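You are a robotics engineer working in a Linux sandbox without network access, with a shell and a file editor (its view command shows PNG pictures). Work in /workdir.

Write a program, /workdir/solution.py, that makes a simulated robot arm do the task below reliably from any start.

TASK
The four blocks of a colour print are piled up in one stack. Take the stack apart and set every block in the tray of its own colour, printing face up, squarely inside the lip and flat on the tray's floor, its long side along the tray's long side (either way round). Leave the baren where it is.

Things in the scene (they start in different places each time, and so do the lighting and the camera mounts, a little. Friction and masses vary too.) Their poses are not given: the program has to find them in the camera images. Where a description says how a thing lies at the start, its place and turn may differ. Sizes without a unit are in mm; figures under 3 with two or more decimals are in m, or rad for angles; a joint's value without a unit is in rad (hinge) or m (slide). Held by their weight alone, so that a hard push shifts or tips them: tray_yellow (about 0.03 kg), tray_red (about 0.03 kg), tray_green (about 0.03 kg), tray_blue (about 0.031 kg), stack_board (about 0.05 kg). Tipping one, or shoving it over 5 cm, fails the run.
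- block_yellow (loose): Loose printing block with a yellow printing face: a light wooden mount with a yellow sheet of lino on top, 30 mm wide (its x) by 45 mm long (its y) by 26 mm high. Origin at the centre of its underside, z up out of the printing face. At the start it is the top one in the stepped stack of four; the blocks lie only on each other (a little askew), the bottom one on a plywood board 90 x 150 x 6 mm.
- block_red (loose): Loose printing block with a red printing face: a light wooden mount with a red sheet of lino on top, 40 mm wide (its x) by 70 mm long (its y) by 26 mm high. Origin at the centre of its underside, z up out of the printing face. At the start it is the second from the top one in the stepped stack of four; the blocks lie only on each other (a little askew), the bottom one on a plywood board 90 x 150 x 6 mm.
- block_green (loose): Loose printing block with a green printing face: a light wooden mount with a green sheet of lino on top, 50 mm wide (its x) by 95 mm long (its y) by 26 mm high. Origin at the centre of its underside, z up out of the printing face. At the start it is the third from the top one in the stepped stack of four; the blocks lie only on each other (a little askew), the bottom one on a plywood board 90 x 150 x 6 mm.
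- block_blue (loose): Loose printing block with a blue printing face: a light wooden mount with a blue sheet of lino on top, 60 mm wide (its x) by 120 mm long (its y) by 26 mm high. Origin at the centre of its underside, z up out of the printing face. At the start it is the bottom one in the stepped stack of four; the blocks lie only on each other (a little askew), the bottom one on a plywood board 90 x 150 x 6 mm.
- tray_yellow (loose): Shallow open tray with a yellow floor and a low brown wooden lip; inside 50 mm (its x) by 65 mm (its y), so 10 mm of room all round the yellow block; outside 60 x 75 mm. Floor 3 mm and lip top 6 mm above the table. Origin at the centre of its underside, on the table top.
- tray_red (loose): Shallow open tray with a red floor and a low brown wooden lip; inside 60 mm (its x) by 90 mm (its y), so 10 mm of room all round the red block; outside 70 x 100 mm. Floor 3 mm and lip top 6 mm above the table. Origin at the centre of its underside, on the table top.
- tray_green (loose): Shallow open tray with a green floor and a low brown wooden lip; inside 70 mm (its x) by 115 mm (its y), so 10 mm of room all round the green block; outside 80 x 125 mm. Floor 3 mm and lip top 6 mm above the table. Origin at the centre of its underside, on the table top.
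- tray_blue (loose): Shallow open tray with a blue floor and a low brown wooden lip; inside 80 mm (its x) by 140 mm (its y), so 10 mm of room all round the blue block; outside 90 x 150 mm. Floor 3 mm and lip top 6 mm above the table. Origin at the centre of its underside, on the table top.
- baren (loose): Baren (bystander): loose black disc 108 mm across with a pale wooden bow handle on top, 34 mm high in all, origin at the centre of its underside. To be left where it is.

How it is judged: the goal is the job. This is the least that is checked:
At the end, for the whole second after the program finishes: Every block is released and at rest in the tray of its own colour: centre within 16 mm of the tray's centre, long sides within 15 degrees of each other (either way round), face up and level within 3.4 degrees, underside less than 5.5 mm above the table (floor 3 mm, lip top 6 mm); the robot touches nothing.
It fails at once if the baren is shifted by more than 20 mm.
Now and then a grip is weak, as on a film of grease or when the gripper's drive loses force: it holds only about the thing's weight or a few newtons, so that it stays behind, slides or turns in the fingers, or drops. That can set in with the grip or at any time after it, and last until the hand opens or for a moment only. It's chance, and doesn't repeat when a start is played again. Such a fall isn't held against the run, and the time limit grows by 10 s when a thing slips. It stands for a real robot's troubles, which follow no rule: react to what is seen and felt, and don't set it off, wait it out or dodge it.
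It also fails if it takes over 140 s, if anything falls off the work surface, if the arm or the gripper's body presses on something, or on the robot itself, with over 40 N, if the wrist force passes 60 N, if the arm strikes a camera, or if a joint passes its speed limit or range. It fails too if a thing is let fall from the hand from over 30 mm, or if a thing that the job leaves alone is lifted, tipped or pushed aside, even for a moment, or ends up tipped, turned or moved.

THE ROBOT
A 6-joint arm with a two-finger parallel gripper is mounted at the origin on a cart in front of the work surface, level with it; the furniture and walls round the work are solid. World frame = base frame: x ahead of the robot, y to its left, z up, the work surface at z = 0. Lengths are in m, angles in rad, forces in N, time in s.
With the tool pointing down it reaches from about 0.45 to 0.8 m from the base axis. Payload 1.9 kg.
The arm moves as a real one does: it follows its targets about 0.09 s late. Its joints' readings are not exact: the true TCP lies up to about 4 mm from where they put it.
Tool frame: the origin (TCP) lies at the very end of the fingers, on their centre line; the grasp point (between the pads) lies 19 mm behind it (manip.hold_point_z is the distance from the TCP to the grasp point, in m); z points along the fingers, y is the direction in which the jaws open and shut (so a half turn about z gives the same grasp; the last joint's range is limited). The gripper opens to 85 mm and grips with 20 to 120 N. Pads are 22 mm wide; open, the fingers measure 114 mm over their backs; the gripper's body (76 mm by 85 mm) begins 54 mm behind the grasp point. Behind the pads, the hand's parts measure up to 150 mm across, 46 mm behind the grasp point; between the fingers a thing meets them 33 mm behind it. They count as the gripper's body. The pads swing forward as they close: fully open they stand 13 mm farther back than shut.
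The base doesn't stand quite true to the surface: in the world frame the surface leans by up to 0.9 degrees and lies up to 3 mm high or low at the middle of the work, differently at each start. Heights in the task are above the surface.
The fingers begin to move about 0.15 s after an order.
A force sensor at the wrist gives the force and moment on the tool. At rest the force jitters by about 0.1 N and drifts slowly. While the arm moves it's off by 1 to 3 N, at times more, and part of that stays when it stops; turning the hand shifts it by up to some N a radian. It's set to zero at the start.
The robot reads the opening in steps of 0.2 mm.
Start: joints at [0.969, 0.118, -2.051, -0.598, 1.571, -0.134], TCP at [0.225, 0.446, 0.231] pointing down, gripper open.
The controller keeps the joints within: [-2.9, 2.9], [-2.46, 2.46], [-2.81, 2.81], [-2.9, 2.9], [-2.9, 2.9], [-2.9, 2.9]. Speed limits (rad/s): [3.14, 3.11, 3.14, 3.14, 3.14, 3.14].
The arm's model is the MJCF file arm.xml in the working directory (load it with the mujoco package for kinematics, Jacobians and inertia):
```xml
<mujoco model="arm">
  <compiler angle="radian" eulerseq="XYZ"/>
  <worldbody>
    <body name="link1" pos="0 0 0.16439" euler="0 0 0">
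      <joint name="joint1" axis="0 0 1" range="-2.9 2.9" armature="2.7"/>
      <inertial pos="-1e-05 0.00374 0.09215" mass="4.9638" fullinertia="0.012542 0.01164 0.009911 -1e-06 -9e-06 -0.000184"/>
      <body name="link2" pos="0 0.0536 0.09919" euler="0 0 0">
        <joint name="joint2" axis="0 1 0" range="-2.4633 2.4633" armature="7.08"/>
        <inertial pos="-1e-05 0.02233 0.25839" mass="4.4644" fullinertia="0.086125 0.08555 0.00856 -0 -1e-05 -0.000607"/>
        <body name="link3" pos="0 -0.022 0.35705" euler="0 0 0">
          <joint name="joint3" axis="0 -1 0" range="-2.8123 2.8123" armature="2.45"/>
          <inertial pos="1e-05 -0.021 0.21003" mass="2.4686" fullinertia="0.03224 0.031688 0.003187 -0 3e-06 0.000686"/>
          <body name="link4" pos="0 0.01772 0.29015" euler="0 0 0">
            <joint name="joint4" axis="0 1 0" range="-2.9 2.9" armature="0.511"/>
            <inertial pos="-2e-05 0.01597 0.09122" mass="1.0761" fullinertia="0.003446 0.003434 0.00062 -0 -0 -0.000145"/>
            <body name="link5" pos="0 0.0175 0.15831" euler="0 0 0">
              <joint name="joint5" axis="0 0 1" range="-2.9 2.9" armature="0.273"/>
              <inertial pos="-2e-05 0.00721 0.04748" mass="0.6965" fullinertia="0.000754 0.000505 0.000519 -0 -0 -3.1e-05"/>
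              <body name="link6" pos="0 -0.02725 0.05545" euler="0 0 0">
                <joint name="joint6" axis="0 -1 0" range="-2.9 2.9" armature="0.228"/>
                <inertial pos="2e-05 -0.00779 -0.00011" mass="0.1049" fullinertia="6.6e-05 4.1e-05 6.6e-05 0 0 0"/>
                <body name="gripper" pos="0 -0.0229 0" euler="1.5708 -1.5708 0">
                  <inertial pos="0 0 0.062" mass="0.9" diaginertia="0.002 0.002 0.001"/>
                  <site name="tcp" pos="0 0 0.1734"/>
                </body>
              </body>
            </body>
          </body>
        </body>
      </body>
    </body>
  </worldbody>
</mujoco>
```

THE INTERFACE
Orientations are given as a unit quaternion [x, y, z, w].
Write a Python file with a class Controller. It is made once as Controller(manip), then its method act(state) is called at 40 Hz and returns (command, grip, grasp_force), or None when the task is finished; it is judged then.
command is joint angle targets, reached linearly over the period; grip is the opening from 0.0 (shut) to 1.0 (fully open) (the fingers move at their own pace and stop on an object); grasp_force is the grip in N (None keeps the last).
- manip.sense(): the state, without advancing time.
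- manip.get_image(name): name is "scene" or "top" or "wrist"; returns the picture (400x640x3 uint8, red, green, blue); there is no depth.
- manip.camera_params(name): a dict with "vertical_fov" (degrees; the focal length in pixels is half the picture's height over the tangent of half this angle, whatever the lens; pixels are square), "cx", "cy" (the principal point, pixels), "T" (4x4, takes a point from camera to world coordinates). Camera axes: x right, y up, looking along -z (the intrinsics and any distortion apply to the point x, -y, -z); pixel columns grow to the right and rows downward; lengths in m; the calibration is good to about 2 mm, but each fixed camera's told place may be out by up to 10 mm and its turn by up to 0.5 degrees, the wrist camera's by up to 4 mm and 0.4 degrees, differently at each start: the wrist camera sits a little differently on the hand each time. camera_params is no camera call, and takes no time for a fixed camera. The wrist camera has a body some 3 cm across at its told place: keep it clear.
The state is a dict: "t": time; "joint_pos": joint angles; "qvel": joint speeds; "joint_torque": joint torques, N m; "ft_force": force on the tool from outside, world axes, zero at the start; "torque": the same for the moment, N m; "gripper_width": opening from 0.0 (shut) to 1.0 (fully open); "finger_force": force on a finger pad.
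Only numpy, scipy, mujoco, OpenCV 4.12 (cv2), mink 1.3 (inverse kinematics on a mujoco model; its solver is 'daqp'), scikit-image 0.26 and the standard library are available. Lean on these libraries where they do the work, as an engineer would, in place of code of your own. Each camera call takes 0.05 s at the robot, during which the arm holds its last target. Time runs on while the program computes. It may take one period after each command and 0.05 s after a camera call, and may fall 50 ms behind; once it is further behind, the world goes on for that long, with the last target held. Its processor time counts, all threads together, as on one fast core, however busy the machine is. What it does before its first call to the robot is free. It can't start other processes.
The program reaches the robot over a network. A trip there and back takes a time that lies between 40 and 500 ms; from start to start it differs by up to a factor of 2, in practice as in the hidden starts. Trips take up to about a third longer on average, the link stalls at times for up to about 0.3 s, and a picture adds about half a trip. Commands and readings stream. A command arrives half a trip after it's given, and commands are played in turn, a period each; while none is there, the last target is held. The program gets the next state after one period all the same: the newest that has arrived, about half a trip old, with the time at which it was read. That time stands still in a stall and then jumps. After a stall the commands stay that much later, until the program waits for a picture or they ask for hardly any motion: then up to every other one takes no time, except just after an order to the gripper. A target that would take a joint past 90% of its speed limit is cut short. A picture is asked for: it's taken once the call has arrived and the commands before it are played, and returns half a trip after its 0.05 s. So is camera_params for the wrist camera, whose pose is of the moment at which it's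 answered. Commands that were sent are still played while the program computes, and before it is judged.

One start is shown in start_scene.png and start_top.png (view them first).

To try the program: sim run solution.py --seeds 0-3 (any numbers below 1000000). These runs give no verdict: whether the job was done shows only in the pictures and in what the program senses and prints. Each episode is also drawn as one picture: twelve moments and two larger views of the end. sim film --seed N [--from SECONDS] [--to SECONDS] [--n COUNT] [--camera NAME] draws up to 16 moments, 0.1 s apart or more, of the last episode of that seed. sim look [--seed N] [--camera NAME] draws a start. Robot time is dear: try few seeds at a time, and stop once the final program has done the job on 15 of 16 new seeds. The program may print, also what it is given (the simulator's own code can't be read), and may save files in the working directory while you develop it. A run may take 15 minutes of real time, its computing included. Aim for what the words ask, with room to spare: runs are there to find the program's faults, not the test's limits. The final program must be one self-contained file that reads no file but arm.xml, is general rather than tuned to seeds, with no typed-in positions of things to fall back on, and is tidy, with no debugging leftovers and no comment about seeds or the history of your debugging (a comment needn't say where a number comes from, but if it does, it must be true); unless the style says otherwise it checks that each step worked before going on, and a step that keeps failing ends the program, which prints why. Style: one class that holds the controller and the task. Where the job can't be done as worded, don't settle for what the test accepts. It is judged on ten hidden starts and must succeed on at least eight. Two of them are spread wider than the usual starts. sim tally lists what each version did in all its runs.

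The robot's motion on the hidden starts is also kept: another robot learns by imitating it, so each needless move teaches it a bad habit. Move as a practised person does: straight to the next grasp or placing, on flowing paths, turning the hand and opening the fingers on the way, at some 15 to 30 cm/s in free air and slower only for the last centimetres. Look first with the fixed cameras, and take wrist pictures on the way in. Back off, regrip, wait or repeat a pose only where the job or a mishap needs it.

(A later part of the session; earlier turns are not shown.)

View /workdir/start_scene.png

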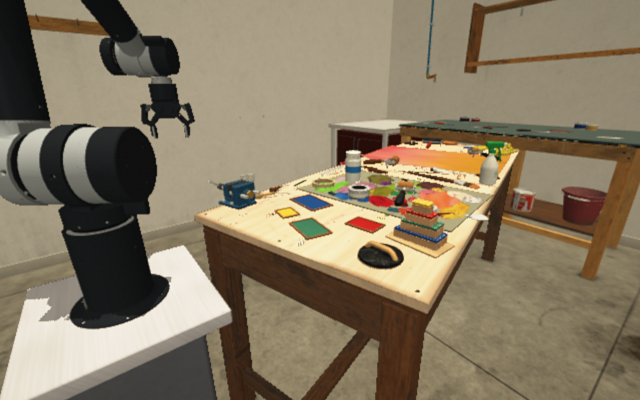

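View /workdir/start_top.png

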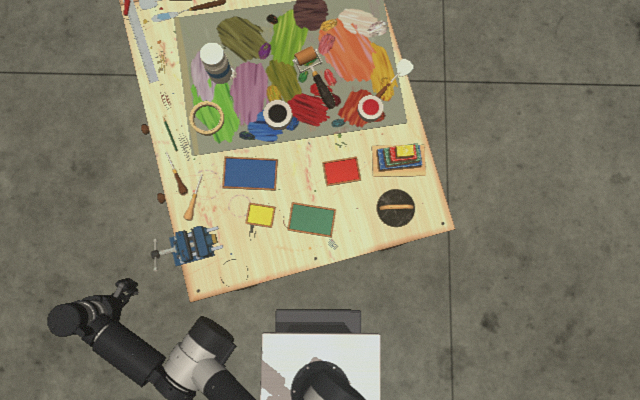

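```bash
cd /workdir && cat mk.sh && cat -n src.py | sed -n 1,520p
```

```bash
cd /workdir && cat -n src.py | sed -n 520,1050p
```

```text
grep -v 'self\.note(\|self\.dbg' src.py > solution.py
(cat src.py; echo "VERB=${1:-1}"; cat devtail.py; [ -n "$2" ] && cat $2) > dev.py
     1	"""Take a stack of four printing blocks apart and set each block in the tray of its colour.
     2	
     3	The top camera finds the trays, the stack and the baren. The wrist camera measures each block
     4	on the way in (by the white line carved round its face) and, above the tray, the held block and
     5	the tray in one picture, so that calibration errors cancel. The last millimetres are felt.
     6	
     7	Poses are 4x4 matrices. A block's frame lies at the centre of its printing face, a tray's at the
     8	centre of its floor; in both, y runs along the long side and z points up.
     9	"""
    10	import itertools
    11	
    12	import cv2
    13	import mink
    14	import mujoco
    15	import numpy as np
    16	from scipy.interpolate import BSpline
    17	from scipy.optimize import least_squares
    18	from scipy.spatial.transform import Rotation
    19	
    20	PERIOD = 0.025
    21	
    22	# The things, from the top of the stack down: width and length of the blocks.
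    23	SIZE = {"yellow": (0.030, 0.045), "red": (0.040, 0.070),
    24	        "green": (0.050, 0.095), "blue": (0.060, 0.120)}
    25	HEIGHT = 0.026
    26	BOARD = 0.006
    27	LINE_INSET = 0.003       # from a block's side to the middle of its white line
    28	ROOM = 0.010             # between a block and its tray's lip
    29	FLOOR = 0.003
    30	LIP_RISE = 0.003
    31	BAREN_RADIUS = 0.054
    32	BAREN_HEIGHT = 0.034
    33	
    34	# Hue from, hue to (degrees) and least saturation.
    35	COLOUR = {"yellow": (35, 70, 0.52), "red": (340, 12, 0.48), "green": (90, 170, 0.18),
    36	          "blue": (207, 250, 0.20), "lip": (13, 34, 0.42), "wood": (20, 80, 0.10)}
    37	# In the hand's shadow, glare all but washes these two out.
    38	SHADED = {"green": (82, 175, 0.09), "blue": (207, 275, 0.12)}
    39	SHADE = (44, 120)        # the range of brightness in which that holds
    40	LEAST_FACING = 0.3       # a face seen more edge-on than this cosine cannot be measured
    41	LIKELY = 0.62            # qualities of a block's fit
    42	SURE = 0.88
    43	
    44	# The plan of the work surface that is searched: its corner, cell size and cells in x and y.
    45	PLAN_CORNER = np.array([0.20, -0.55])
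    46	PLAN_CELL = 0.0025
    47	PLAN_SHAPE = (280, 440)
    48	PLAIN_MATCH = 0.8        # the score of a tray that is in plain view
    49	
    50	MAX_OPENING = 0.085
    51	GRIP_FORCE = 20.0
    52	GRIP_DEPTH = 0.016       # how far the fingertips reach below a block's upper side
    53	LOOK_HEIGHT = 0.050      # of the fingertips above a block when it is measured
    54	CARRY_HEIGHT = 0.060     # of a carried block's underside above the table
    55	SPEED = 0.28
    56	ACCELERATION = 0.9
    57	TURN_SPEED = 1.5
    58	WARY_SPEED = 0.09        # down past something that stands close
    59	TOUCH_SPEED = 0.012
    60	TOUCH_FORCE = 3.0
    61	BUMP_FORCE = 10.0
    62	ELBOW_RANGE = (-2.76, -0.8)
    63	WRIST_CLEARANCE = 0.12   # of the fourth joint above the table
    64	WRIST_RANGE = 2.85
    65	WRIST_RESERVE = 0.25     # kept in hand for the correction that follows a look
    66	WORST_COST = 8.0         # of a grasp or a release that is still tried
    67	TRIES = 5
    68	
    69	UP = np.array([0.0, 0.0, 1.0])
    70	DOWNWARD = np.diag([1.0, -1.0, -1.0])
    71	
    72	
    73	class Controller:
    74	    def __init__(self, manip):
    75	        cv2.setNumThreads(1)
    76	        model = mujoco.MjModel.from_xml_path("arm.xml")
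    77	        model.joint("joint3").range[1] = ELBOW_RANGE[1] / 2  # never through the stretched arm
    78	        self.arm = mink.Configuration(model)
    79	        self.reach = mink.FrameTask("tcp", "site", position_cost=1.0, orientation_cost=0.3)
    80	        self.limits = [mink.ConfigurationLimit(model)]
    81	        # How far the hand, pointing down, stands to the side of the arm's plane.
    82	        self.sidestep = self.tool_pose([0.0, 0.0, 0.0, 0.0, np.pi / 2, 0.0])[1, 3]
    83	        self.manip = manip
    84	        self.state = None
    85	        self.home = None         # the joint angles at the start
    86	        self.joints = None       # commanded joint angles
    87	        self.hand = None         # commanded tool pose
    88	        self.opening = MAX_OPENING
    89	        self.lens = None         # the wrist camera's intrinsics
    90	        self.mount = None        # the wrist camera's pose in the tool frame
    91	        self.blocks, self.trays, self.baren = {}, {}, None
    92	        self.aim = {}            # where in its tray each block goes; the middle if nothing is in the way
    93	        self.held = None         # the held block's pose in the tool frame
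    94	        self.span = None         # its size between the fingers
    95	        self.jaw_middle = 0.0    # the tool frame's y at which the camera sees a gripped block
    96	        self.steps = self.task()
    97	
    98	    def act(self, state):
    99	        self.state = state
   100	        try:
   101	            next(self.steps)
   102	        except StopIteration:
   103	            return None
   104	        except RuntimeError as reason:
   105	            print(f"Stopped: {reason}")
   106	            return None
   107	        return self.joints, self.opening / MAX_OPENING, GRIP_FORCE
   108	
   109	    # ------------------------------------------------------------------ the task
   110	
   111	    def task(self):
   112	        self.survey()
   113	        for colour in SIZE:
   114	            yield from self.put_away(colour)
   115	            x, y = 1000 * (np.linalg.inv(self.trays[colour]) @ self.blocks[colour])[:2, 3]
   116	            print(f"{colour} block: in its tray, {np.hypot(x, y):.0f} mm from the middle")
   117	        yield from self.move([], self.raised(self.hand, 0.06))
   118	
   119	    def survey(self):
   120	        self.home = self.joints = np.array(self.state["joint_pos"])
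   121	        self.hand = self.tool_pose(self.joints)
   122	        self.lens = self.manip.camera_params("wrist")
   123	        self.mount = np.linalg.inv(self.hand) @ self.lens["T"]
   124	        params = self.manip.camera_params("top")
   125	        view = self.make_view(self.manip.get_image("top"), params, params["T"])
   126	        self.trays = self.survey_trays(view)
   127	        self.aim = {colour: self.clear_of_cover(view, colour) for colour in SIZE}
   128	        self.blocks = self.survey_stack(view)
   129	        self.baren = self.survey_baren(view)
   130	
   131	    def put_away(self, colour):
   132	        """Bring one block into its tray, starting afresh from wherever a mishap leaves it."""
   133	        trouble = None if (yield from self.look_on_stack(colour)) else "it is not on the stack"
   134	        for _ in range(TRIES):
   135	            if trouble:
   136	                print(f"{colour} block: {trouble}")
   137	                yield from self.search(colour)
   138	                if self.seated(colour):
   139	                    return
   140	            trouble = ((yield from self.pick(colour)) or (yield from self.carry(colour))
   141	                       or (yield from self.set_down(colour)))
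   142	            if not trouble:
   143	                return
   144	        raise RuntimeError(f"the {colour} block failed {TRIES} times; the last time {trouble}")
   145	
   146	    def look_on_stack(self, colour):
   147	        """Go to just above the uppermost block and measure it; False if it is not there."""
   148	        order = list(SIZE)
   149	        first = colour == order[0]
   150	        expected = self.blocks[colour]
   151	        # The camera rides on the hand's right, from where the bench vice hides the least.
   152	        heading, reserve = (-np.pi / 2, WRIST_RESERVE) if first else (None, 0.0)
   153	        yield from self.approach(colour, *self.choose_grasp(colour, reserve, heading))
   154	        view = self.wrist_view()
   155	        shifts = np.arange(-12, 13) * 0.0025 if first else np.arange(-7, 8) * 0.002
   156	        poses = self.variants(expected, np.eye(3), {0: shifts, 1: shifts, 5: np.arange(-5, 6) * 0.05})
   157	        block, quality = self.locate(view, colour, poses, [0.01, 0.01, 0.006, 0.003, 0.003, 0.2], np.eye(3))
   158	        self.note("stack", colour, view, block, quality, expected)
   159	        if quality < LIKELY:
   160	            return False
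   161	        if first:
   162	            shift = block[:3, 3] - expected[:3, 3]
   163	            self.baren += shift[:2]
   164	            for tray in self.trays.values():
   165	                tray[:3, 3] += shift
   166	        for level, below in enumerate(order[order.index(colour):]):
   167	            self.blocks[below] = self.raised(self.levelled(block), -level * HEIGHT)
   168	        return True
   169	
   170	    def pick(self, colour):
   171	        """Grip the block; returns what went wrong, if anything."""
   172	        grasp, self.span = self.choose_grasp(colour)
   173	        self.held = np.linalg.inv(grasp) @ self.blocks[colour]
   174	        if np.linalg.norm(self.attitude(grasp) - self.attitude(self.hand)) > 0.5:
   175	            yield from self.approach(colour, grasp, self.span)
   176	        self.open_for(self.span)
   177	        via = [grasp[:3, 3] - back * grasp[:3, 2] for back in (0.050, 0.035)]
   178	        struck = self.force_guard(BUMP_FORCE)
   179	        if (yield from self.move(via, grasp, slow=(0.012, 0.07), stop=struck, brake=False)):
   180	            return "the fingers struck something"
   181	        self.opening = 0.0
   182	        yield from self.wait(1.2, lambda: self.width() < self.span + 0.001)
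   183	        yield from self.wait(0.2, lambda: not self.slack())
   184	        self.note("grip", colour)
   185	        if abs(self.width() - self.span) > 0.005:
   186	            return "the fingers did not close on it"
   187	        return None
   188	
   189	    def slack(self):
   190	        return self.state["finger_force"] < 0.4 * GRIP_FORCE
   191	
   192	    def lost(self):
   193	        return self.width() < self.span - 0.006
   194	
   195	    def carry(self, colour):
   196	        """Bring the held block to above its tray; returns what went wrong, if anything."""
   197	        hover = self.raised(self.held_release_pose(colour, WRIST_RESERVE), CARRY_HEIGHT - FLOOR)
   198	        start, end = self.hand[:3, 3], hover[:3, 3]
   199	        top = np.r_[start[:2], max(start[2] + 0.03, end[2] + 0.005)]
   200	        way = (end - start) * [1, 1, 0]
   201	        way *= min(0.6, 0.12 / max(np.linalg.norm(way), 1e-6))
   202	        via = self.over_stack(end, colour) or [(start + top) / 2, top, top + way]
   203	
   204	        def slipped():
   205	            if self.state["finger_force"] > 1.0:
   206	                self.blocks[colour] = self.tool_pose(self.state["joint_pos"]) @ self.held
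   207	            if self.lost():
   208	                self.open_for(self.span)
   209	            return self.lost()
   210	        return "it slipped out of the fingers" if (yield from self.move(via, hover, stop=slipped)) else None
   211	
   212	    def set_down(self, colour):
   213	        """Lower the held block to the tray's floor and let go; returns what went wrong, if anything."""
   214	        hover = self.hand
   215	        for _ in range(TRIES):
   216	            view = self.wrist_view()
   217	            if self.lost():
   218	                return "it slipped out of the fingers"
   219	            seen = self.measure_held(view, colour)
   220	            self.measure_tray(view, colour)
   221	            down = self.held_release_pose(colour)
   222	            rest = self.state["ft_force"]
   223	            stopped = yield from self.lower(down, wary=self.aim[colour].any())
   224	            self.note("touch", colour, down)
   225	            self.blocks[colour] = self.hand @ self.held
   226	            if self.lost():
   227	                return "it slipped out of the fingers"
   228	            push = self.trays[colour][:3, :3].T @ np.subtract(self.state["ft_force"], rest)
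   229	            above = self.hand[2, 3] - down[2, 3]
   230	            if above < 0.005 or (above < GRIP_DEPTH and push[2] > np.hypot(*push[:2])):
   231	                self.opening = min(self.span + 0.02, MAX_OPENING)
   232	                yield from self.wait(1.0, lambda: self.width() > self.span + 0.003)
   233	                placed = self.check_placed(colour, felt=seen and stopped and above < 0.005)
   234	                return None if placed else "it does not lie properly in its tray"
   235	            print(f"{colour} block: it struck something on the way down")
   236	            give_way = ROOM / 2 * push[:2] / max(np.linalg.norm(push[:2]), TOUCH_FORCE)
   237	            self.aim[colour] = np.clip(self.aim[colour] + give_way, -0.6 * ROOM, 0.6 * ROOM)
   238	            yield from self.move([], hover)
   239	        raise RuntimeError(f"something blocks the way down into the {colour} tray")
   240	
   241	    def lower(self, down, wary):
   242	        """Go down until the floor is felt or something goes wrong; False if nothing was felt.
   243	
   244	        With a slack grip the hand goes gently, lest the fingers shut and strike a fallen block.
   245	        """
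   246	        bumped, touched = self.force_guard(BUMP_FORCE), self.touch_guard(down)
   247	        beyond, slow = self.raised(down, -0.008), (0.011, TOUCH_SPEED)
   248	        via = [down[:3, 3] + height * UP for height in (0.04, 0.025)]
   249	        ended = False
   250	
   251	        def stop():
   252	            nonlocal ended
   253	            ended = touched() or bumped() or self.lost()
   254	            return ended
   255	
   256	        if not self.slack():
   257	            early = yield from self.move(via, beyond, WARY_SPEED if wary else SPEED, slow,
   258	                                         lambda: stop() or self.slack(), brake=False)
   259	            if ended or not early:
   260	                return ended
   261	        via = [point for point in via if point[2] < self.hand[2, 3]]
   262	        return (yield from self.move(via, beyond, WARY_SPEED / 2, slow, stop, brake=False))
   263	
   264	    def measure_held(self, view, colour):
   265	        """Update the block's pose in the hand, where it may have slid or turned; True if seen."""
   266	        tool = view["tool"]
   267	        axes, expected = tool[:3, :3], tool @ self.held
   268	        sideways = np.arange(-2, 3) * 0.002
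   269	        poses = self.variants(expected, axes, {0: sideways, 1: sideways, 2: sideways})
   270	        block, quality = self.locate(view, colour, poses, [0.003, 0.003, 0.003, 0.005, 0.02, 0.015], axes, 1)
   271	        if quality < SURE:
   272	            poses = self.variants(expected, axes, {0: np.arange(-6, 7) * 0.0025, 1: sideways,
   273	                                                   2: np.arange(-1, 7) * 0.003, 4: np.arange(-9, 10) * 0.09})
   274	            slid = self.locate(view, colour, poses, [0.005, 0.003, 0.005, 0.01, 0.2, 0.015], axes, 8)
   275	            if slid[1] > quality + 0.05:
   276	                block, quality = slid
   277	        self.note("held", colour, view, block, quality, expected)
   278	        self.blocks[colour] = block if quality > LIKELY else expected
   279	        self.held = np.linalg.inv(tool) @ self.blocks[colour]
   280	        if quality > SURE:
   281	            self.jaw_middle = self.held[1, 3]
   282	        return quality > LIKELY
   283	
   284	    def measure_tray(self, view, colour, reaches=(22, 8, 3)):
   285	        hidden = self.apply(self.blocks[colour], self.corners(colour))
   286	        tray = self.fit_tray(view, colour, self.trays[colour],
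   287	                             [0.008, 0.008, 0.004, 0.003, 0.003, 0.06], reaches, hidden)
   288	        self.note("tray", colour, view, tray, 0, self.trays[colour])
   289	        if tray is not None:
   290	            self.trays[colour] = self.levelled(tray)
   291	
   292	    def check_placed(self, colour, felt):
   293	        """Look at the block just released; if it is hidden, go by the floor having been felt."""
   294	        view = self.wrist_view()
   295	        expected = self.levelled(self.blocks[colour])
   296	        shifts = np.arange(-4, 5) * 0.0015
   297	        poses = self.variants(expected, np.eye(3), {0: shifts, 1: shifts, 2: [-0.003, 0.0]})
   298	        block, quality = self.locate(view, colour, poses, [0.005, 0.005, 0.003, 0.01, 0.01, 0.1], np.eye(3))
   299	        self.note("placed", colour, view, block, quality, expected)
   300	        if quality > LIKELY:
   301	            self.blocks[colour] = block
   302	        elif not self.find_block(view, colour):
   303	            return felt
   304	        self.measure_tray(view, colour, (8, 3))
   305	        return self.seated(colour)
   306	
   307	    def seated(self, colour):
   308	        """Whether the block lies face up, squarely and clear of the lip, on its tray's floor."""
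   309	        block = np.linalg.inv(self.trays[colour]) @ self.blocks[colour]
   310	        underside = self.apply(block, self.corners(colour)[4:])
   311	        gap = np.min(np.array(SIZE[colour]) / 2 + ROOM - abs(underside[:, :2]))
   312	        self.note("seated", colour, block, gap)
   313	        return (gap > 0.002 and block[2, 2] > np.cos(0.12) and abs(block[1, 1]) > np.cos(0.1)
   314	                and abs(block[2, 3] - HEIGHT) < 0.01)
   315	
   316	    def search(self, colour):
   317	        """Find a block after a mishap; unless it is seated, end ready to grip it."""
   318	        place = self.blocks[colour][:2, 3].copy()
   319	        self.open_for(SIZE[colour][0])
   320	        yield from self.wait(0.6, lambda: self.width() > self.opening - 0.02)
   321	        for viewpoint in itertools.chain([None], self.viewpoints(place)):
   322	            if viewpoint is not None:
   323	                yield from self.travel(viewpoint, colour, MAX_OPENING)
   324	            view = self.wrist_view()
   325	            if not self.find_block(view, colour):
   326	                continue
   327	            self.measure_tray(view, colour)
   328	            if self.seated(colour):
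   329	                return
   330	            yield from self.approach(colour, *self.choose_grasp(colour, WRIST_RESERVE))
   331	            if self.confirm_block(self.wrist_view(), colour):
   332	                return
   333	        raise RuntimeError(f"the {colour} block's printing face is nowhere to be seen")
   334	
   335	    def viewpoints(self, place):
   336	        """Hand poses to search from: above the place, high up, then aslant from four sides."""
   337	        heading, neutral = self.heading(self.hand), self.neutral_heading(place)
   338	        sides = neutral + np.array([-2.3, -0.8, 0.8, 2.3]) * (1 if heading < neutral else -1)
   339	        for yaw, slant, height in [(heading, 0.0, 0.17), (heading, 0.0, 0.28),
   340	                                   *[(side, 0.55, 0.13) for side in sides]]:
   341	            for share in (1.0, 0.7, 0.4):
   342	                hand = self.pose([*place, height], yaw) @ self.pose([0.1 * slant * share - 0.02, 0, 0])
   343	                hand[:3, :3] = hand[:3, :3] @ Rotation.from_euler("y", slant * share).as_matrix() @ DOWNWARD
   344	                if self.reachable(hand):
   345	                    yield hand
   346	                    break
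   347	
   348	    def approach(self, colour, grasp, span):
   349	        yield from self.travel(grasp @ self.pose(-(GRIP_DEPTH + LOOK_HEIGHT) * UP), colour, span)
   350	
   351	    # ------------------------------------------------------------------ grasps
   352	
   353	    def grasp_pose(self, block, quarter, lean=0.0):
   354	        """The hand at a block's centre, leaning about the jaws' axis.
   355	
   356	        At odd quarter turns the jaws span the block's width, at even ones its length.
   357	        """
   358	        centre = self.pose(-HEIGHT / 2 * UP, quarter * np.pi / 2)
   359	        centre[:3, :3] = centre[:3, :3] @ DOWNWARD @ Rotation.from_euler("y", lean).as_matrix()
   360	        beyond = GRIP_DEPTH - HEIGHT / 2 - min(0.008 * abs(lean), 0.006)
   361	        return block @ centre @ self.pose([0.0, -self.jaw_middle, beyond])
   362	
   363	    def choose_grasp(self, colour, reserve=0.0, heading=None):
   364	        """The best hand pose and its span: upright and across the width wherever there is room.
   365	
   366	        A block on its side is gripped leaning, so that leaning the other way sets it face up.
   367	        A positive lean turns the face towards the camera.
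   368	        """
   369	        block, options = self.blocks[colour], []
   370	        for quarter, lean in itertools.product(range(4), (0.0, 0.4, 0.8, 1.25, -0.4, -0.8, -1.25)):
   371	            span = SIZE[colour][1 - quarter % 2]
   372	            if span < MAX_OPENING - 0.01:
   373	                hand = self.grasp_pose(block, quarter, lean)
   374	                cost = self.awkwardness(hand, heading) + self.crowding(hand, colour, span + 0.028)
   375	                options.append((cost + 2.5 * abs(lean) + 0.5 * (lean < 0) + (quarter % 2 == 0), hand, span))
   376	        for cost, hand, span in sorted(options, key=lambda option: option[0]):
   377	            if (cost < WORST_COST and self.reachable(hand, reserve)
   378	                    and self.release_pose(colour, np.linalg.inv(hand) @ block, span) is not None):
   379	                return hand, span
   380	        raise RuntimeError(f"the {colour} block lies where the hand cannot get at it")
   381	
   382	    def release_pose(self, colour, held, span, reserve=0.0):
   383	        """The hand's pose that puts a held block down in its tray; None if there is none.
   384	
   385	        If the hand has no room to level a block that sits askew, one edge is set down first.
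   386	        """
   387	        options, underside = [], self.corners(colour)[4:]
   388	        for yaw, askew in itertools.product((0, np.pi), (0.0, 0.25, -0.25, 0.5, -0.5)):
   389	            flat = self.trays[colour] @ self.pose([*self.aim[colour], HEIGHT], yaw)
   390	            block = self.nudged(flat, np.r_[0, 0, 0, askew * held[1, :3]], flat[:3, :3])
   391	            turned = self.apply(block, underside)
   392	            lowest = turned[:, 2].argmin()
   393	            block[:3, 3] += self.apply(flat, underside)[lowest] - turned[lowest]
   394	            hand = block @ np.linalg.inv(held)
   395	            cost = self.awkwardness(hand) + self.crowding(hand, colour, span + 0.02) + 4 * abs(askew)
   396	            options.append((cost, hand))
   397	        for cost, hand in sorted(options, key=lambda option: option[0]):
   398	            if cost < WORST_COST and self.reachable(hand, reserve):
   399	                return hand
   400	        return self.release_pose(colour, held, span) if reserve else None
   401	
   402	    def held_release_pose(self, colour, reserve=0.0):
   403	        hand = self.release_pose(colour, self.held, self.span, reserve)
   404	        if hand is None:
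   405	            raise RuntimeError(f"the hand cannot set the {colour} block down as it is held")
   406	        return hand
   407	
   408	    def awkwardness(self, hand, heading=None):
   409	        """The cost of a hand pose's tilt and of its turn from a heading, by default the present one."""
   410	        *tilt, own = self.attitude(hand)
   411	        turn = abs(own - (self.heading(self.hand) if heading is None else heading))
   412	        return 2 * np.hypot(*tilt) + 0.3 * turn
   413	
   414	    def reachable(self, hand, reserve=0.0):
   415	        """Whether the arm gets there neither stretched nor folded, with its wrist off the table."""
   416	        neutral = self.neutral_heading(hand[:2, 3])
   417	        start = [neutral, *self.home[1:5], np.clip(neutral - self.heading(hand), -WRIST_RANGE, WRIST_RANGE)]
   418	        joints = self.solve(hand, np.array(start), 8)
   419	        return (np.allclose(self.tool_pose(joints), hand, atol=0.003)
   420	                and ELBOW_RANGE[0] < joints[2] < ELBOW_RANGE[1]
   421	                and abs(joints[5]) < WRIST_RANGE - reserve
   422	                and self.arm.data.body("link4").xpos[2] > WRIST_CLEARANCE)
   423	
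   424	    def table(self):
   425	        return np.mean([tray[2, 3] for tray in self.trays.values()]) - FLOOR
   426	
   427	    def crowding(self, hand, colour, opening):
   428	        """The cost of the hand coming close to the table, the baren or another block."""
   429	        half = min(opening, MAX_OPENING) / 2
   430	        shape = [(0.011, half, 0.0), (0.011, half + 0.015, -0.005), (0.011, half + 0.015, -0.025),
   431	                 (0.015, half + 0.025, -0.045), (0.018, 0.075, -0.065), (0.018, 0.05, -0.065),
   432	                 (0.038, 0.043, -0.073), (0.038, 0.015, -0.073), (0.038, 0.043, -0.11),
   433	                 (0.04, 0.04, -0.15), (0.045, 0.03, -0.19)]
   434	        signs = np.array([[x, y, 1] for x in (-1, 1) for y in (-1, 1)])
   435	        camera = self.mount[:3, 3] + 0.022 * np.vstack([np.eye(3), -np.eye(3)])
   436	        points = self.apply(hand, np.vstack([(signs[:, None] * shape).reshape(-1, 3), camera]))
   437	        height = points[:, 2] - self.table()
   438	        gaps = [height, np.maximum(np.linalg.norm(points[:, :2] - self.baren, axis=1) - BAREN_RADIUS,
   439	                                   height - BAREN_HEIGHT)]
   440	        for other, block in self.blocks.items():
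   441	            if other != colour:
   442	                local = self.apply(np.linalg.inv(block), points) + HEIGHT / 2 * UP
   443	                gaps.append(np.max(abs(local) - np.array([*SIZE[other], HEIGHT]) / 2, axis=1))
   444	        return 400 * max(0.0, 0.003 - np.min(gaps))
   445	
   446	    # ------------------------------------------------------------------ motion
   447	
   448	    def tool_pose(self, joints):
   449	        self.arm.update(np.asarray(joints))
   450	        return self.arm.get_transform_frame_to_world("tcp", "site").as_matrix()
   451	
   452	    def solve(self, hand, start, iterations):
   453	        self.arm.update(start)
   454	        self.reach.set_target(mink.SE3.from_matrix(hand))
   455	        for _ in range(iterations):
   456	            velocity = mink.solve_ik(self.arm, [self.reach], PERIOD, "daqp", 1e-6, limits=self.limits)
   457	            self.arm.integrate_inplace(velocity, PERIOD)
   458	        return self.arm.q
   459	
   460	    def command(self, hand):
   461	        most = 2.4 * PERIOD
   462	        self.joints = self.joints + np.clip(self.solve(hand, self.joints, 3) - self.joints, -most, most)
   463	        self.hand = hand
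   464	
   465	    def width(self):
   466	        return self.state["gripper_width"] * MAX_OPENING
   467	
   468	    def open_for(self, span):
   469	        self.opening = min(span + 0.028, MAX_OPENING)
   470	
   471	    def wait(self, seconds, until):
   472	        for _ in range(int(seconds / PERIOD)):
   473	            if until():
   474	                return
   475	            yield
   476	
   477	    def force_guard(self, limit):
   478	        """A test for the wrist force straying by more than limit from what it is now."""
   479	        rest = np.array(self.state["ft_force"])
   480	        return lambda: np.linalg.norm(self.state["ft_force"] - rest) > limit
   481	
   482	    def touch_guard(self, down):
   483	        """A test for the floor pushing back, once the hand has slowed down near its goal."""
   484	        recent = []
   485	
   486	        def touched():
   487	            recent.append(self.state["ft_force"][2])
   488	            near = self.hand[2, 3] < down[2, 3] + 0.003
   489	            return near and recent[-1] - np.median(recent[-16:]) > TOUCH_FORCE
   490	        return touched
   491	
   492	    def over_stack(self, end, colour):
   493	        """Via points over what is left of the stack if it stands in the way, else None."""
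   494	        start = self.hand[:3, 3]
   495	        line = np.linspace(start[:2], end[:2], 20)
   496	        tops = [T[2, 3] for other, T in self.blocks.items()
   497	                if other != colour and T[2, 3] > CARRY_HEIGHT - 0.015
   498	                and np.linalg.norm(line - T[:2, 3], axis=1).min() < 0.15
   499	                and np.linalg.norm(self.blocks[colour][:2, 3] - T[:2, 3]) > 0.03]
   500	        if not tops or min(start[2], end[2]) > max(tops) + 0.03:
   501	            return None
   502	        level = max(max(tops) + 0.06, start[2], end[2])
   503	        return [np.r_[start[:2], 0.3 * start[2] + 0.7 * level], np.r_[start[:2], level], np.r_[end[:2], level]]
   504	
   505	    def travel(self, goal, colour, span):
   506	        """Move the empty hand up and over to a goal, setting the fingers for span on the way."""
   507	        start, end = self.hand[:3, 3], goal[:3, 3]
   508	        way = (end - start) * [1, 1, 0]
   509	        way *= min(0.85, 0.14 / max(np.linalg.norm(way), 1e-6))
   510	        via = self.over_stack(end, colour) or []
   511	        if not via and start[2] < end[2] - 0.02:
   512	            rise = min(0.06, end[2] - start[2])
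   513	            via = [start + rise / 2 * UP, start + rise * UP, end - way + 0.01 * UP]
   514	
   515	        def set_fingers():
   516	            if self.hand[2, 3] > start[2] + 0.02 or not via:
   517	                self.open_for(span)
   518	        yield from self.move(via, goal, stop=set_fingers)
   519	        self.open_for(span)
   520
```

```text
   520	
   521	    def move(self, via, goal, speed=SPEED, slow=(0.0, SPEED), stop=lambda: False, brake=True):
   522	        """Follow a spline, drawn by the via points, to the goal; True if stop() ended it early.
   523	
   524	        slow gives a last stretch and its speed. After a stop the hand either brakes along its
   525	        path or, without brake, goes back to where it was when the stop was sensed.
   526	        """
   527	        poses = self.trajectory(via, goal, speed, slow)
   528	        for i, hand in enumerate(poses):
   529	            self.command(hand)
   530	            yield
   531	            if stop():
   532	                if brake:
   533	                    for ahead in (1, 2, 3, 3, 4, 4):
   534	                        self.command(poses[min(i + ahead, len(poses) - 1)])
   535	                        yield
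   536	                else:
   537	                    self.command(self.raised(hand, self.tool_pose(self.state["joint_pos"])[2, 3] - hand[2, 3]))
   538	                return True
   539	        return False
   540	
   541	    def trajectory(self, via, goal, cruise, slow):
   542	        """The hand's poses, a period apart, within the limits of speed, turning and acceleration."""
   543	        points = np.array([self.hand[:3, 3], *via, goal[:3, 3]])
   544	        degree = min(3, len(points) - 1)
   545	        knots = np.r_[np.zeros(degree), np.linspace(0, 1, len(points) - degree + 1), np.ones(degree)]
   546	        path = BSpline(knots, points, degree)(np.linspace(0, 1, 200))
   547	        length = np.maximum(np.linalg.norm(np.diff(path, axis=0), axis=1), 1e-7)
   548	        run = np.r_[0, np.cumsum(length)]
   549	        spare = min(0.015, 0.25 * run[-1])
   550	        share = np.clip((run - spare) / (run[-1] - 2 * spare), 0, 1)
   551	        share = share ** 2 * (3 - 2 * share)
   552	        first, last = self.attitude(self.hand), self.attitude(goal)
   553	        track = np.c_[path, first + np.outer(share, last - first)]
   554	
   555	        tangent = np.diff(path, axis=0) / length[:, None]
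   556	        bend = np.r_[0, np.linalg.norm(np.diff(tangent, axis=0), axis=1) / length[1:], 0]
   557	        turning = np.linalg.norm(np.gradient(track[:, 3:], run, axis=0) * [2, 2, 1], axis=1)
   558	        speed = np.min([np.where(run[-1] - run < slow[0], slow[1], cruise),
   559	                        np.sqrt(ACCELERATION / (bend + 1e-6)), TURN_SPEED / (turning + 1e-6)], axis=0)
   560	        speed[[0, -1]] = 0
   561	        speed = np.sqrt(np.min(speed ** 2 + 2 * ACCELERATION * abs(run[:, None] - run), axis=1))
   562	        times = np.r_[0, np.cumsum(2 * length / (speed[:-1] + speed[1:]))]
   563	        window = np.hanning(8)[1:-1]
   564	        clock = np.arange(2 - len(window), times[-1] / PERIOD + len(window)) * PERIOD
   565	        track = np.transpose([np.convolve(np.interp(clock, times, column), window / window.sum(), "valid")
   566	                              for column in track.T])
   567	        poses = np.tile(np.eye(4), (len(track), 1, 1))
   568	        poses[:, :3, 3] = track[:, :3]
   569	        tilts = Rotation.from_rotvec(track[:, 3:] * [1, 1, 0])
   570	        poses[:, :3, :3] = (tilts * Rotation.from_rotvec(track[:, 3:] * UP)).as_matrix() @ DOWNWARD
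   571	        return poses
   572	
   573	    # ------------------------------------------------------------------ geometry
   574	
   575	    @staticmethod
   576	    def pose(position, yaw=0.0):
   577	        T = np.eye(4)
   578	        T[:3, :3] = Rotation.from_rotvec(yaw * UP).as_matrix()
   579	        T[:3, 3] = position
   580	        return T
   581	
   582	    @staticmethod
   583	    def raised(T, height):
   584	        out = T.copy()
   585	        out[2, 3] += height
   586	        return out
   587	
   588	    def levelled(self, T):
   589	        return self.pose(T[:3, 3], np.arctan2(-T[0, 1], T[1, 1]))
   590	
   591	    def neutral_heading(self, place):
   592	        """The heading of the hand, pointing down over a place, with the last joint at zero."""
   593	        return np.arctan2(place[1], place[0]) - np.arcsin(self.sidestep / np.hypot(*place))
   594	
   595	    def attitude(self, hand):
   596	        """The hand's tilt from straight down (a rotation vector's x and y) and its heading.
   597	
   598	        The heading stays within half a turn of neutral, as the last joint does.
   599	        """
   600	        axis = np.cross(UP, -hand[:3, 2])
   601	        tilt = axis / np.sinc(np.arccos(np.clip(-hand[2, 2], -1, 1)) / np.pi)
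   602	        x = Rotation.from_rotvec(-tilt).apply(hand[:3, 0])
   603	        neutral = self.neutral_heading(hand[:2, 3])
   604	        twist = (np.arctan2(x[1], x[0]) - neutral + np.pi) % (2 * np.pi) - np.pi
   605	        return np.r_[tilt[:2], neutral + twist]
   606	
   607	    def heading(self, hand):
   608	        return self.attitude(hand)[2]
   609	
   610	    @staticmethod
   611	    def variants(T, axes, ranges):
   612	        """T nudged by every combination of the values given for some of the six components."""
   613	        grid = np.meshgrid(*[ranges.get(i, [0.0]) for i in range(6)])
   614	        steps = np.stack(grid, -1).reshape(-1, 6)
   615	        poses = np.tile(T, (len(steps), 1, 1))
   616	        poses[:, :3, 3] += steps[:, :3] @ axes.T
   617	        poses[:, :3, :3] = Rotation.from_rotvec(steps[:, 3:] @ axes.T).as_matrix() @ T[:3, :3]
   618	        return poses
   619	
   620	    @staticmethod
   621	    def apply(T, points):
   622	        return points @ T[:3, :3].T + T[:3, 3]
   623	
   624	    @staticmethod
   625	    def nudged(T, step, axes):
   626	        """T shifted by step[:3] and turned about its origin by step[3:], both given in axes."""
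   627	        out = T.copy()
   628	        out[:3, 3] += axes @ step[:3]
   629	        out[:3, :3] = cv2.Rodrigues(axes @ step[3:])[0] @ T[:3, :3]
   630	        return out
   631	
   632	    @staticmethod
   633	    def outline(size, spacing, margin=0.0):
   634	        """Points along a rectangle's sides, margin short of the corners, and their normals."""
   635	        points, normals = [], []
   636	        for axis in (0, 1):
   637	            reach = size[1 - axis] / 2 - margin
   638	            along = np.linspace(-reach, reach, int(2 * reach / spacing) + 2)
   639	            for sign in (-1, 1):
   640	                normal = np.tile(sign * np.eye(3)[axis], (len(along), 1))
   641	                points.append(normal * size[axis] / 2 + np.outer(along, np.eye(3)[1 - axis]))
   642	                normals.append(normal)
   643	        return np.vstack(points), np.vstack(normals)
   644	
   645	    @staticmethod
   646	    def corners(colour):
   647	        w, l = SIZE[colour]
   648	        return np.array([[x * w / 2, y * l / 2, z] for z in (0.0, -HEIGHT)
   649	                         for x in (-1, 1) for y in (-1, 1)])
   650	
   651	    # ------------------------------------------------------------------ pictures
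   652	
   653	    @staticmethod
   654	    def make_view(image, params, T, shadowed=False):
   655	        """A picture with its camera's pose and intrinsics and a mask for each colour."""
   656	        focal = image.shape[0] / 2 / np.tan(np.radians(params["vertical_fov"]) / 2)
   657	        rgb = image.astype(np.float32)
   658	        hue, sat, value = cv2.split(cv2.cvtColor(rgb, cv2.COLOR_RGB2HSV))
   659	
   660	        def band(low, high, least):
   661	            hues = (hue >= low) & (hue <= high) if low < high else (hue >= low) | (hue <= high)
   662	            return hues & (sat > least)
   663	
   664	        view = {"rgb": rgb, "value": value, "T": T, "scale": np.array([focal, -focal]),
   665	                "centre": np.array([params["cx"], params["cy"]])}
   666	        for name in COLOUR:
   667	            mask = band(*COLOUR[name]) & (value > 30)
   668	            if shadowed and name in SHADED:
   669	                mask |= band(*SHADED[name]) & (value > SHADE[0]) & (value < SHADE[1])
   670	            view[name] = np.uint8(mask)
   671	        return view
   672	
   673	    def wrist_view(self):
   674	        image = self.manip.get_image("wrist")
   675	        self.state = self.manip.sense()
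   676	        tool = self.tool_pose(self.state["joint_pos"])
   677	        return dict(self.make_view(image, self.lens, tool @ self.mount, shadowed=True), tool=tool)
   678	
   679	    @staticmethod
   680	    def project(view, points):
   681	        local = (points - view["T"][:3, 3]) @ view["T"][:3, :3]
   682	        return view["centre"] + view["scale"] * local[..., :2] / np.maximum(-local[..., 2:], 1e-3)
   683	
   684	    @staticmethod
   685	    def on_plane(view, pixels, z):
   686	        flat = (pixels - view["centre"]) / view["scale"]
   687	        rays = np.concatenate([flat, -np.ones_like(flat[..., :1])], -1) @ view["T"][:3, :3].T
   688	        origin = view["T"][:3, 3]
   689	        return origin + rays * (z - origin[2]) / rays[..., 2:]
   690	
   691	    @staticmethod
   692	    def sample(image, pixels):
   693	        """The image at a two-dimensional array of pixel positions; zero outside it."""
   694	        return cv2.remap(image.astype(np.float32, copy=False), np.ascontiguousarray(pixels, np.float32), None,
   695	                         cv2.INTER_LINEAR)
   696	
   697	    def plan_view(self, view, image, z):
   698	        """The image redrawn on the plan, as if all it shows lay at height z."""
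   699	        cells = np.array([[0, 0], [PLAN_SHAPE[0], 0], PLAN_SHAPE, [0, PLAN_SHAPE[1]]])
   700	        pixels = self.project(view, np.c_[PLAN_CORNER + cells * PLAN_CELL, np.full(4, z)])
   701	        H = cv2.getPerspectiveTransform(np.float32(pixels), np.float32(cells[:, ::-1]))
   702	        return cv2.warpPerspective(np.float32(image), H, PLAN_SHAPE[::-1])
   703	
   704	    def ring_means(self, plan, ring, centres, yaws):
   705	        """The plan's mean along a ring of points, for every yaw (rows) and centre (columns)."""
   706	        turned = (Rotation.from_rotvec(np.outer(yaws, UP)).as_matrix() @ ring.T)[:, 1::-1]
   707	        pixels = np.float32(centres[:, ::-1])[:, None] + np.float32(turned).transpose(0, 2, 1).reshape(-1, 2)
   708	        return self.sample(plan, pixels).reshape(len(centres), len(yaws), -1).mean(2).T
   709	
   710	    # ------------------------------------------------------------------ survey from above
   711	
   712	    def survey_trays(self, view):
   713	        """Poses of the trays. Where too much of one is hidden, the clearest one breaks the tie."""
   714	        found = {colour: self.survey_tray(view, colour) for colour in SIZE}
   715	        clearest = max(found.values(), key=lambda match: match[0])[1]
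   716	        hint = np.arctan2(clearest[1, 0], clearest[0, 0])
   717	        return {colour: tray if score > PLAIN_MATCH else self.survey_tray(view, colour, hint)[1]
   718	                for colour, (score, tray) in found.items()}
   719	
   720	    def survey_tray(self, view, colour, hint=None):
   721	        """Match the tray's floor and lip to the plan; returns the score and the pose."""
   722	        floor = self.plan_view(view, view[colour], FLOOR)
   723	        lip = self.plan_view(view, view["lip"], FLOOR + LIP_RISE)
   724	        bare = self.plan_view(view, view["wood"] > view[colour], FLOOR)
   725	        size = (np.array(SIZE[colour]) + 2 * ROOM) / PLAN_CELL
   726	        count, labels, stats, centres = cv2.connectedComponentsWithStats(np.uint8(floor > 0.5))
   727	        share = stats[:, cv2.CC_STAT_AREA] / size.prod()
   728	        rim = np.bincount(labels[cv2.dilate(lip, np.ones((5, 5))) > 0.5], minlength=count)
   729	        patches = [i for i in np.argsort(-rim) if i and 0.08 < share[i] < 2][:4]
   730	        evidence = [(floor, 0.3, 0.4 * size), (floor, 0.4, size - 2), (floor, -0.4, size + 3),
   731	                    (lip, 0.6, size + 2), (bare, -0.6, size - 5)]
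   732	        rings = [self.outline(ring, ring.sum() / 14)[0] for _, _, ring in evidence]
   733	
   734	        def match(centre, shifts, yaws):
   735	            grid = centre + np.stack(np.meshgrid(shifts, shifts), -1).reshape(-1, 2)
   736	            score = sum(weight * self.ring_means(plan, ring, grid, yaws)
   737	                        for (plan, weight, _), ring in zip(evidence, rings))
   738	            if hint is not None:
   739	                score += 0.15 * np.cos(yaws - hint)[:, None] ** 2
   740	            i, j = np.unravel_index(score.argmax(), score.shape)
   741	            return score[i, j], grid[j], yaws[i]
   742	
   743	        best = (0.0, None, None)
   744	        for i in patches:
   745	            slack = np.ceil(0.25 * size[1] * max(1.1 - share[i], 0.1))
   746	            _, centre, yaw = match(centres[i][::-1], 2 * np.arange(-slack, slack + 1),
   747	                                   np.radians(np.arange(0, 180, 7.5)))
   748	            found = match(centre, np.arange(-2, 2.1), yaw + np.radians(np.arange(-6, 7, 2)))
   749	            best = max(best, found, key=lambda f: f[0])
   750	            if best[0] > PLAIN_MATCH:
   751	                break
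   752	        self.dbg = best[0]
   753	        if best[0] < 0.15:
   754	            raise RuntimeError(f"the {colour} tray is not to be seen")
   755	        rough = self.pose([*(PLAN_CORNER + best[1] * PLAN_CELL), FLOOR], best[2])
   756	        fine = self.fit_tray(view, colour, rough, [0.004, 0.004, 1e-5, 1e-5, 1e-5, 0.1], (2,))
   757	        return best[0], rough if fine is None else fine
   758	
   759	    def clear_of_cover(self, view, colour):
   760	        """A small step in the tray's frame away from anything that overhangs its floor."""
   761	        floor = np.mgrid[-1:1:15j, -1:1:15j].reshape(2, -1).T * SIZE[colour] / 2
   762	        pixels = self.project(view, self.apply(self.trays[colour], np.c_[floor, np.zeros(len(floor))]))
   763	        covered = self.sample(view[colour], pixels[None])[0] < 0.5
   764	        if covered.mean() < 0.1:
   765	            return np.zeros(2)
   766	        towards = floor[covered].mean(0)
   767	        return -0.3 * ROOM * towards / max(np.linalg.norm(towards), 1e-3)
   768	
   769	    def survey_stack(self, view):
   770	        """Poses of the stacked blocks: where the four colours lie in steps round one centre."""
   771	        levels = {c: BOARD + HEIGHT * (len(SIZE) - i) for i, c in enumerate(SIZE)}
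   772	        plans = {c: self.plan_view(view, view[c], z) for c, z in levels.items()}
   773	        top, *lower = SIZE
   774	        window, patch = int(0.13 / PLAN_CELL) | 1, int(SIZE[top][0] / PLAN_CELL) | 1
   775	        nearby = np.min([cv2.boxFilter(plans[c], -1, (window, window), normalize=False)
   776	                         for c in lower], axis=0)
   777	        likely = cv2.GaussianBlur(plans[top], (0, 0), patch / 3) * (nearby > 5)
   778	        peaks = np.argwhere((likely > 0.2) & (likely == cv2.dilate(likely, np.ones((9, 9)))))
< truncated lines 260-279 >
....mgrid[-reach:reach + 1, -reach:reach + 1]) * PLAN_CELL / BAREN_RADIUS
   799	        disc, around = radius < 0.95, (radius > 1.05) & (radius < 1.25)
   800	        score = cv2.filter2D(dark, -1, np.float32(disc / disc.sum() - around / around.sum()))
   801	        return PLAN_CORNER + np.array(np.unravel_index(score.argmax(), score.shape)) * PLAN_CELL
   802	
   803	    # ------------------------------------------------------------------ fine measurement
   804	
   805	    def profiles(self, view, T, points, normals, reach):
   806	        """Search lines across an outline in the picture: their pixels, half a pixel apart."""
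   807	        middle = self.project(view, self.apply(T, points))
   808	        along = self.project(view, self.apply(T, points + 1e-3 * np.cross(UP, normals))) - middle
   809	        outward = self.project(view, self.apply(T, points + 1e-3 * normals)) - middle
   810	        across = along[:, ::-1] * [1, -1] / np.linalg.norm(along, axis=1, keepdims=True)
   811	        across *= np.sign(np.sum(across * outward, axis=1, keepdims=True))
   812	        steps = np.arange(-2 * reach, 2 * reach + 1) / 2
   813	        return middle[:, None] + steps[:, None] * across[:, None], across
   814	
   815	    @staticmethod
   816	    def peaks(lines, signal, allowed):
   817	        """On each search line the allowed peak of the signal nearest its middle, to a subpixel."""
   818	        left, mid, right = signal[:, :-2], signal[:, 1:-1], signal[:, 2:]
   819	        peak = (mid >= left) & (mid > right) & allowed[:, 1:-1]
   820	        off_centre = abs(np.arange(mid.shape[1]) - mid.shape[1] // 2)
   821	        at = np.arange(len(lines)), np.where(peak, off_centre, np.inf).argmin(1)
   822	        bend = np.minimum(left[at] - 2 * mid[at] + right[at], -1e-6)
   823	        fraction = (left[at] - right[at]) / (2 * bend)
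   824	        pixels = lines[:, 1:][at] + fraction[:, None] * (lines[:, 1] - lines[:, 0])
   825	        return pixels, peak.any(1)
   826	
   827	    def adjust(self, view, prior, step, spread, axes, points, pixels, across):
   828	        """Robust least squares: the step from the prior pose that lays points on their edges."""
   829	        def misses(x):
   830	            T = self.nudged(prior, x * spread, axes)
   831	            return np.sum((self.project(view, self.apply(T, points)) - pixels) * across, axis=1)
   832	
   833	        def residuals(x):
   834	            miss = misses(x) / 0.7
   835	            return np.r_[np.sign(miss) * np.sqrt(np.log1p(miss ** 2)), x]
   836	
   837	        x = least_squares(residuals, step / spread, method="lm", max_nfev=60, ftol=1e-4).x
   838	        return x * spread, abs(misses(x)) < 1.0
   839	
   840	    def fit_tray(self, view, colour, prior, spread, reaches, hidden=None):
   841	        """Fit the border between the tray's floor and its lip; None if too little is seen."""
   842	        points, normals = self.outline(np.array(SIZE[colour]) + 2 * ROOM, 0.003, 0.003)
   843	        camera = self.apply(np.linalg.inv(prior), view["T"][:3, 3])
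   844	        points[np.sum((camera - points) * normals, axis=1) > 0, 2] = LIP_RISE
   845	        free = np.ones(view["value"].shape, np.float32)
   846	        if hidden is not None:
   847	            hull = cv2.convexHull(np.int32(self.project(view, hidden)))
   848	            cv2.fillConvexPoly(free, hull, 0.0)
   849	            cv2.polylines(free, [hull], True, 0.0, 7)
   850	        T, step, spread = prior, np.zeros(6), np.array(spread)
   851	        for reach in reaches:
   852	            lines, across = self.profiles(view, T, points, normals, reach + 2)
   853	            change = np.linalg.norm(np.gradient(self.sample(view["rgb"], lines), axis=1), axis=2)
   854	            floor = self.sample(view[colour], lines) > 0.5
   855	            lip = cv2.dilate(self.sample(view["lip"], lines), np.ones((1, 9)), anchor=(0, 0)) > 0.5
   856	            border = np.roll(floor, 3, 1) & ~np.roll(floor, -3, 1) & lip & (change > 3)
   857	            border &= (change >= cv2.dilate(change, np.ones((1, 5)))) & (self.sample(free, lines) > 0.5)
   858	            border[:, :3] = border[:, -3:] = False
   859	            pixels, seen = self.peaks(lines, change, border)
   860	            if seen.sum() < 10:
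   861	                return None
   862	            step, good = self.adjust(view, prior, step, spread, np.eye(3), points[seen],
   863	                                     pixels[seen], across[seen])
   864	            T = self.nudged(prior, step, np.eye(3))
   865	        self.dbg2 = (points[seen], pixels[seen], good)
   866	        return T if good.sum() >= 10 else None
   867	
   868	    @staticmethod
   869	    def carving(view, colour):
   870	        """How white each pixel is against its surroundings, the carving, and the faces it is on."""
   871	        key = colour + " carving"
   872	        if key not in view:
   873	            red, green, blue = cv2.split(view["rgb"])
   874	            pale = cv2.min(cv2.min(red, green), blue)
   875	            window = np.ones((7, 7))
   876	            ridge = cv2.morphologyEx(pale, cv2.MORPH_TOPHAT, window)
   877	            whiter = cv2.morphologyEx(pale / (view["value"] + 1), cv2.MORPH_TOPHAT, window) > 0.08
   878	            face = cv2.morphologyEx(view[colour], cv2.MORPH_CLOSE, window)
   879	            carved = (ridge > 0.2 * pale) & (ridge > 8) & whiter & (face > view["lip"])
   880	            view[key] = ridge, np.uint8(carved), face
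   881	        return view[key]
   882	
   883	    @staticmethod
   884	    def facing(view, poses):
   885	        """The cosine of the angle between a face's normal and its direction to the camera."""
   886	        sight = view["T"][:3, 3] - poses[..., :3, 3]
   887	        return np.sum(sight * poses[..., :3, 2], axis=-1) / np.linalg.norm(sight, axis=-1)
   888	
   889	    def locate(self, view, colour, guesses, spread, axes, attempts=5):
   890	        """Fit the block from the most promising guesses; returns the best pose and its quality.
   891	
   892	        A guess is promising if its white line lies on carving and the strip inside it does not.
   893	        """
   894	        guesses = guesses[self.facing(view, guesses) > LEAST_FACING]
   895	        best = (None, 0.0)
   896	        if not len(guesses):
   897	            return best
   898	        near = np.exp(-cv2.distanceTransform(1 - self.carving(view, colour)[1], cv2.DIST_L2, 3) / 2.5)
   899	        size = np.array(SIZE[colour]) - 2 * LINE_INSET
   900	        line = self.outline(size, size.sum() / 14)[0]
   901	        inside = self.outline(size - [0.008, 0.018], size.sum() / 6)[0]
   902	        world = np.vstack([line, inside]) @ guesses[:, :3, :3].transpose(0, 2, 1) + guesses[:, None, :3, 3]
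   903	        pixels = self.project(view, world)
   904	        seen = self.sample(near, pixels)
   905	        score = seen[:, :len(line)].mean(1) - 0.5 * seen[:, len(line):].mean(1)
   906	        for _ in range(attempts):
   907	            i = score.argmax()
   908	            if score[i] < 0.05 or best[1] > SURE:
   909	                break
   910	            best = max(best, self.fit_block(view, colour, guesses[i], spread, axes), key=lambda fit: fit[1])
   911	            score[abs(pixels - pixels[i]).max((1, 2)) < 5] = 0.0
   912	        return best
   913	
   914	    def fit_block(self, view, colour, prior, spread, axes):
   915	        """Fit the block's white line; returns the pose and a quality between 0 and 1.
   916	
   917	        Against the quality count stretches of the line that are missing on the face, carving
   918	        just outside the line and, more lightly, stretches that something hides.
   919	        """
   920	        ridge, carved, face = self.carving(view, colour)
   921	        size = np.array(SIZE[colour]) - 2 * LINE_INSET
   922	        points, normals = self.outline(size, 0.002, 0.002)
   923	        T, step, spread = prior, np.zeros(6), np.array(spread)
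   924	        for reach in (6, 3, 2):
   925	            lines, across = self.profiles(view, T, points, normals, reach)
   926	            white = cv2.GaussianBlur(self.sample(ridge, lines), (7, 1), 1.5)
   927	            pixels, seen = self.peaks(lines, white, self.sample(carved, lines) > 0.3)
   928	            if seen.sum() < 12:
   929	                return None, 0.0
   930	            step, good = self.adjust(view, prior, step, spread, axes, points[seen],
   931	                                     pixels[seen], across[seen])
   932	            T = self.nudged(prior, step, axes)
   933	        self.dbg2 = (points[seen], pixels[seen], good)
   934	        sides = np.array([[np.sum(normals[seen][good, axis] == sign) >= 4 for sign in (-1, 1)]
   935	                          for axis in (0, 1)])
   936	        if not sides.any(1).all() or self.facing(view, T) < LEAST_FACING:
   937	            return None, 0.0
   938	        inside = self.project(view, self.apply(T, points - 0.003 * normals))
   939	        on_face = self.sample(face, inside[None])[0] > 0.5
   940	        hidden = ~seen & ~on_face
   941	        agreed = np.sum(good & on_face[seen]) / (len(points) - 0.75 * hidden.sum())
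   942	        around = points[:, None] + normals[:, None] * np.arange(0.0045, 0.012, 0.0007)[:, None]
   943	        stray = (self.sample(carved, self.project(view, self.apply(T, around))) > 0.5).any(1).mean()
   944	        return T, agreed * (1 - stray / 2) * (0.95 ** (4 - sides.sum()))
   945	
   946	    def confirm_block(self, view, colour):
   947	        """Measure a block again from close by, unless the grasp leaves its face out of sight."""
   948	        found = self.blocks[colour]
   949	        if self.facing(view, found) < 0.5:
   950	            return True
   951	        shifts = np.arange(-4, 5) * 0.002
   952	        guesses = self.variants(found, found[:3, :3], {0: shifts, 1: shifts, 2: 2 * shifts[2:-2]})
   953	        block, quality = self.locate(view, colour, guesses, [0.006, 0.006, 0.006, 0.04, 0.04, 0.06], np.eye(3))
   954	        self.note("found", colour, view, block, quality, self.blocks[colour])
   955	        if quality < 0.8:
   956	            return self.find_block(view, colour) or quality > LIKELY
   957	        self.blocks[colour] = block
   958	        return True
   959	
   960	    def find_block(self, view, colour):
   961	        """Look for the block's face anywhere in the picture, at any tilt; True if it is found.
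   962	
   963	        A level face is tried first, then one that is upright, then any. Part of a level face
   964	        looks like a tilted one, so a marked tilt must be seen beyond doubt.
   965	        """
   966	        shifts = np.arange(-3, 4) * 0.002
   967	        guesses = np.concatenate([self.variants(T, T[:3, :3], {0: shifts, 1: shifts, 5: [-0.07, 0.0, 0.07]})
   968	                                  for T in [self.blocks[colour], *self.face_guesses(view, colour)]])
   969	        upward = guesses[:, 2, 2]
   970	        block, quality = None, 0.0
   971	        for chosen, play, needed in ((upward > 0.9998, 0.02, LIKELY), (abs(upward) < 1e-6, 0.03, 0.8),
   972	                                     (abs(upward) > 1e-6, 0.2, 0.9)):
   973	            pose, grade = self.locate(view, colour, guesses[chosen], [0.01, 0.01, 0.02, play, play, 0.2], np.eye(3))
   974	            if grade > max(quality + 0.05, LIKELY) and 0.005 < pose[2, 3] - self.table() < 0.13:
   975	                if grade > needed or pose[2, 2] > np.cos(0.15):
   976	                    block, quality = pose, grade
   977	            if quality > SURE:
   978	                break
   979	        self.note("found", colour, view, block, quality, self.blocks[colour])
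   980	        if block is None:
   981	            return False
   982	        self.blocks[colour] = self.levelled(block) if block[2, 2] > np.cos(0.04) else block
   983	        return True
   984	
   985	    def face_guesses(self, view, colour):
   986	        """Rough poses for the patches of carving: lying flat, on a side or an end, or by their shape."""
   987	        _, carved, face = self.carving(view, colour)
   988	        size, table = np.array(SIZE[colour]), self.table() + FLOOR / 2
   989	        highest = max([table, *(T[2, 3] for other, T in self.blocks.items() if other != colour)])
   990	        for mask, extent in ((carved, size - 2 * LINE_INSET), (face, size)):
   991	            contours = cv2.findContours(cv2.dilate(mask, np.ones((3, 3))), cv2.RETR_EXTERNAL,
   992	                                        cv2.CHAIN_APPROX_SIMPLE)[0]
   993	            hulls = [hull for hull in map(cv2.convexHull, contours)
   994	                     if len(hull) >= 4 and cv2.contourArea(hull) > 150]
   995	            hulls.sort(key=lambda hull: -np.count_nonzero(
   996	                cv2.fillConvexPoly(np.zeros_like(carved), hull, 1) & carved))
   997	            for hull in hulls[:2]:
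   998	                yield from self.poses_of_quad(view, cv2.approxPolyN(hull, 4).reshape(-1, 2), extent + 0.002)
   999	                for z in (table + HEIGHT, highest + HEIGHT):
  1000	                    centre, _, turn = cv2.minAreaRect(np.float32(self.on_plane(view, hull[:, 0], z)[:, :2]))
  1001	                    yield from (self.pose([*centre, z], np.radians(turn + quarter)) for quarter in (0, 90))
  1002	            if hulls and mask is carved:
  1003	                middle = np.array(cv2.minAreaRect(hulls[0])[0])
  1004	                for axis, yaw in itertools.product((0, 1), np.radians(np.arange(0, 360, 12))):
  1005	                    lying = self.pose(self.on_plane(view, middle, table + size[axis] / 2), yaw)
  1006	                    yield self.nudged(lying, np.pi / 2 * np.eye(6)[4 - axis], lying[:3, :3])
  1007	
  1008	    def poses_of_quad(self, view, quad, size):
  1009	        """The poses in which a rectangle of this size, facing the camera, shows as the quad."""
  1010	        if len(quad) != 4:
  1011	            return []
  1012	        flat = (quad - view["centre"]) / abs(view["scale"])
  1013	        if cv2.contourArea(np.float32(flat), oriented=True) > 0:
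  1014	            flat = flat[::-1]
  1015	        model = np.array([[-1, -1, 0], [1, -1, 0], [1, 1, 0], [-1, 1, 0]]) * np.r_[size, 0] / 2
  1016	        poses = []
  1017	        for first in (0, 1):
  1018	            _, turns, shifts, _ = cv2.solvePnPGeneric(model, np.roll(flat, first, 0), np.eye(3), None,
  1019	                                                      flags=cv2.SOLVEPNP_IPPE)
  1020	            for turn, shift in zip(turns, shifts):
  1021	                T = np.eye(4)
  1022	                T[:3] = DOWNWARD @ np.c_[cv2.Rodrigues(turn)[0], shift]
  1023	                T = view["T"] @ T
  1024	                if np.isfinite(T).all() and -0.03 < T[2, 3] < 0.16 and T[2, 2] > -0.4:
  1025	                    poses.append(T)
  1026	        return poses
```

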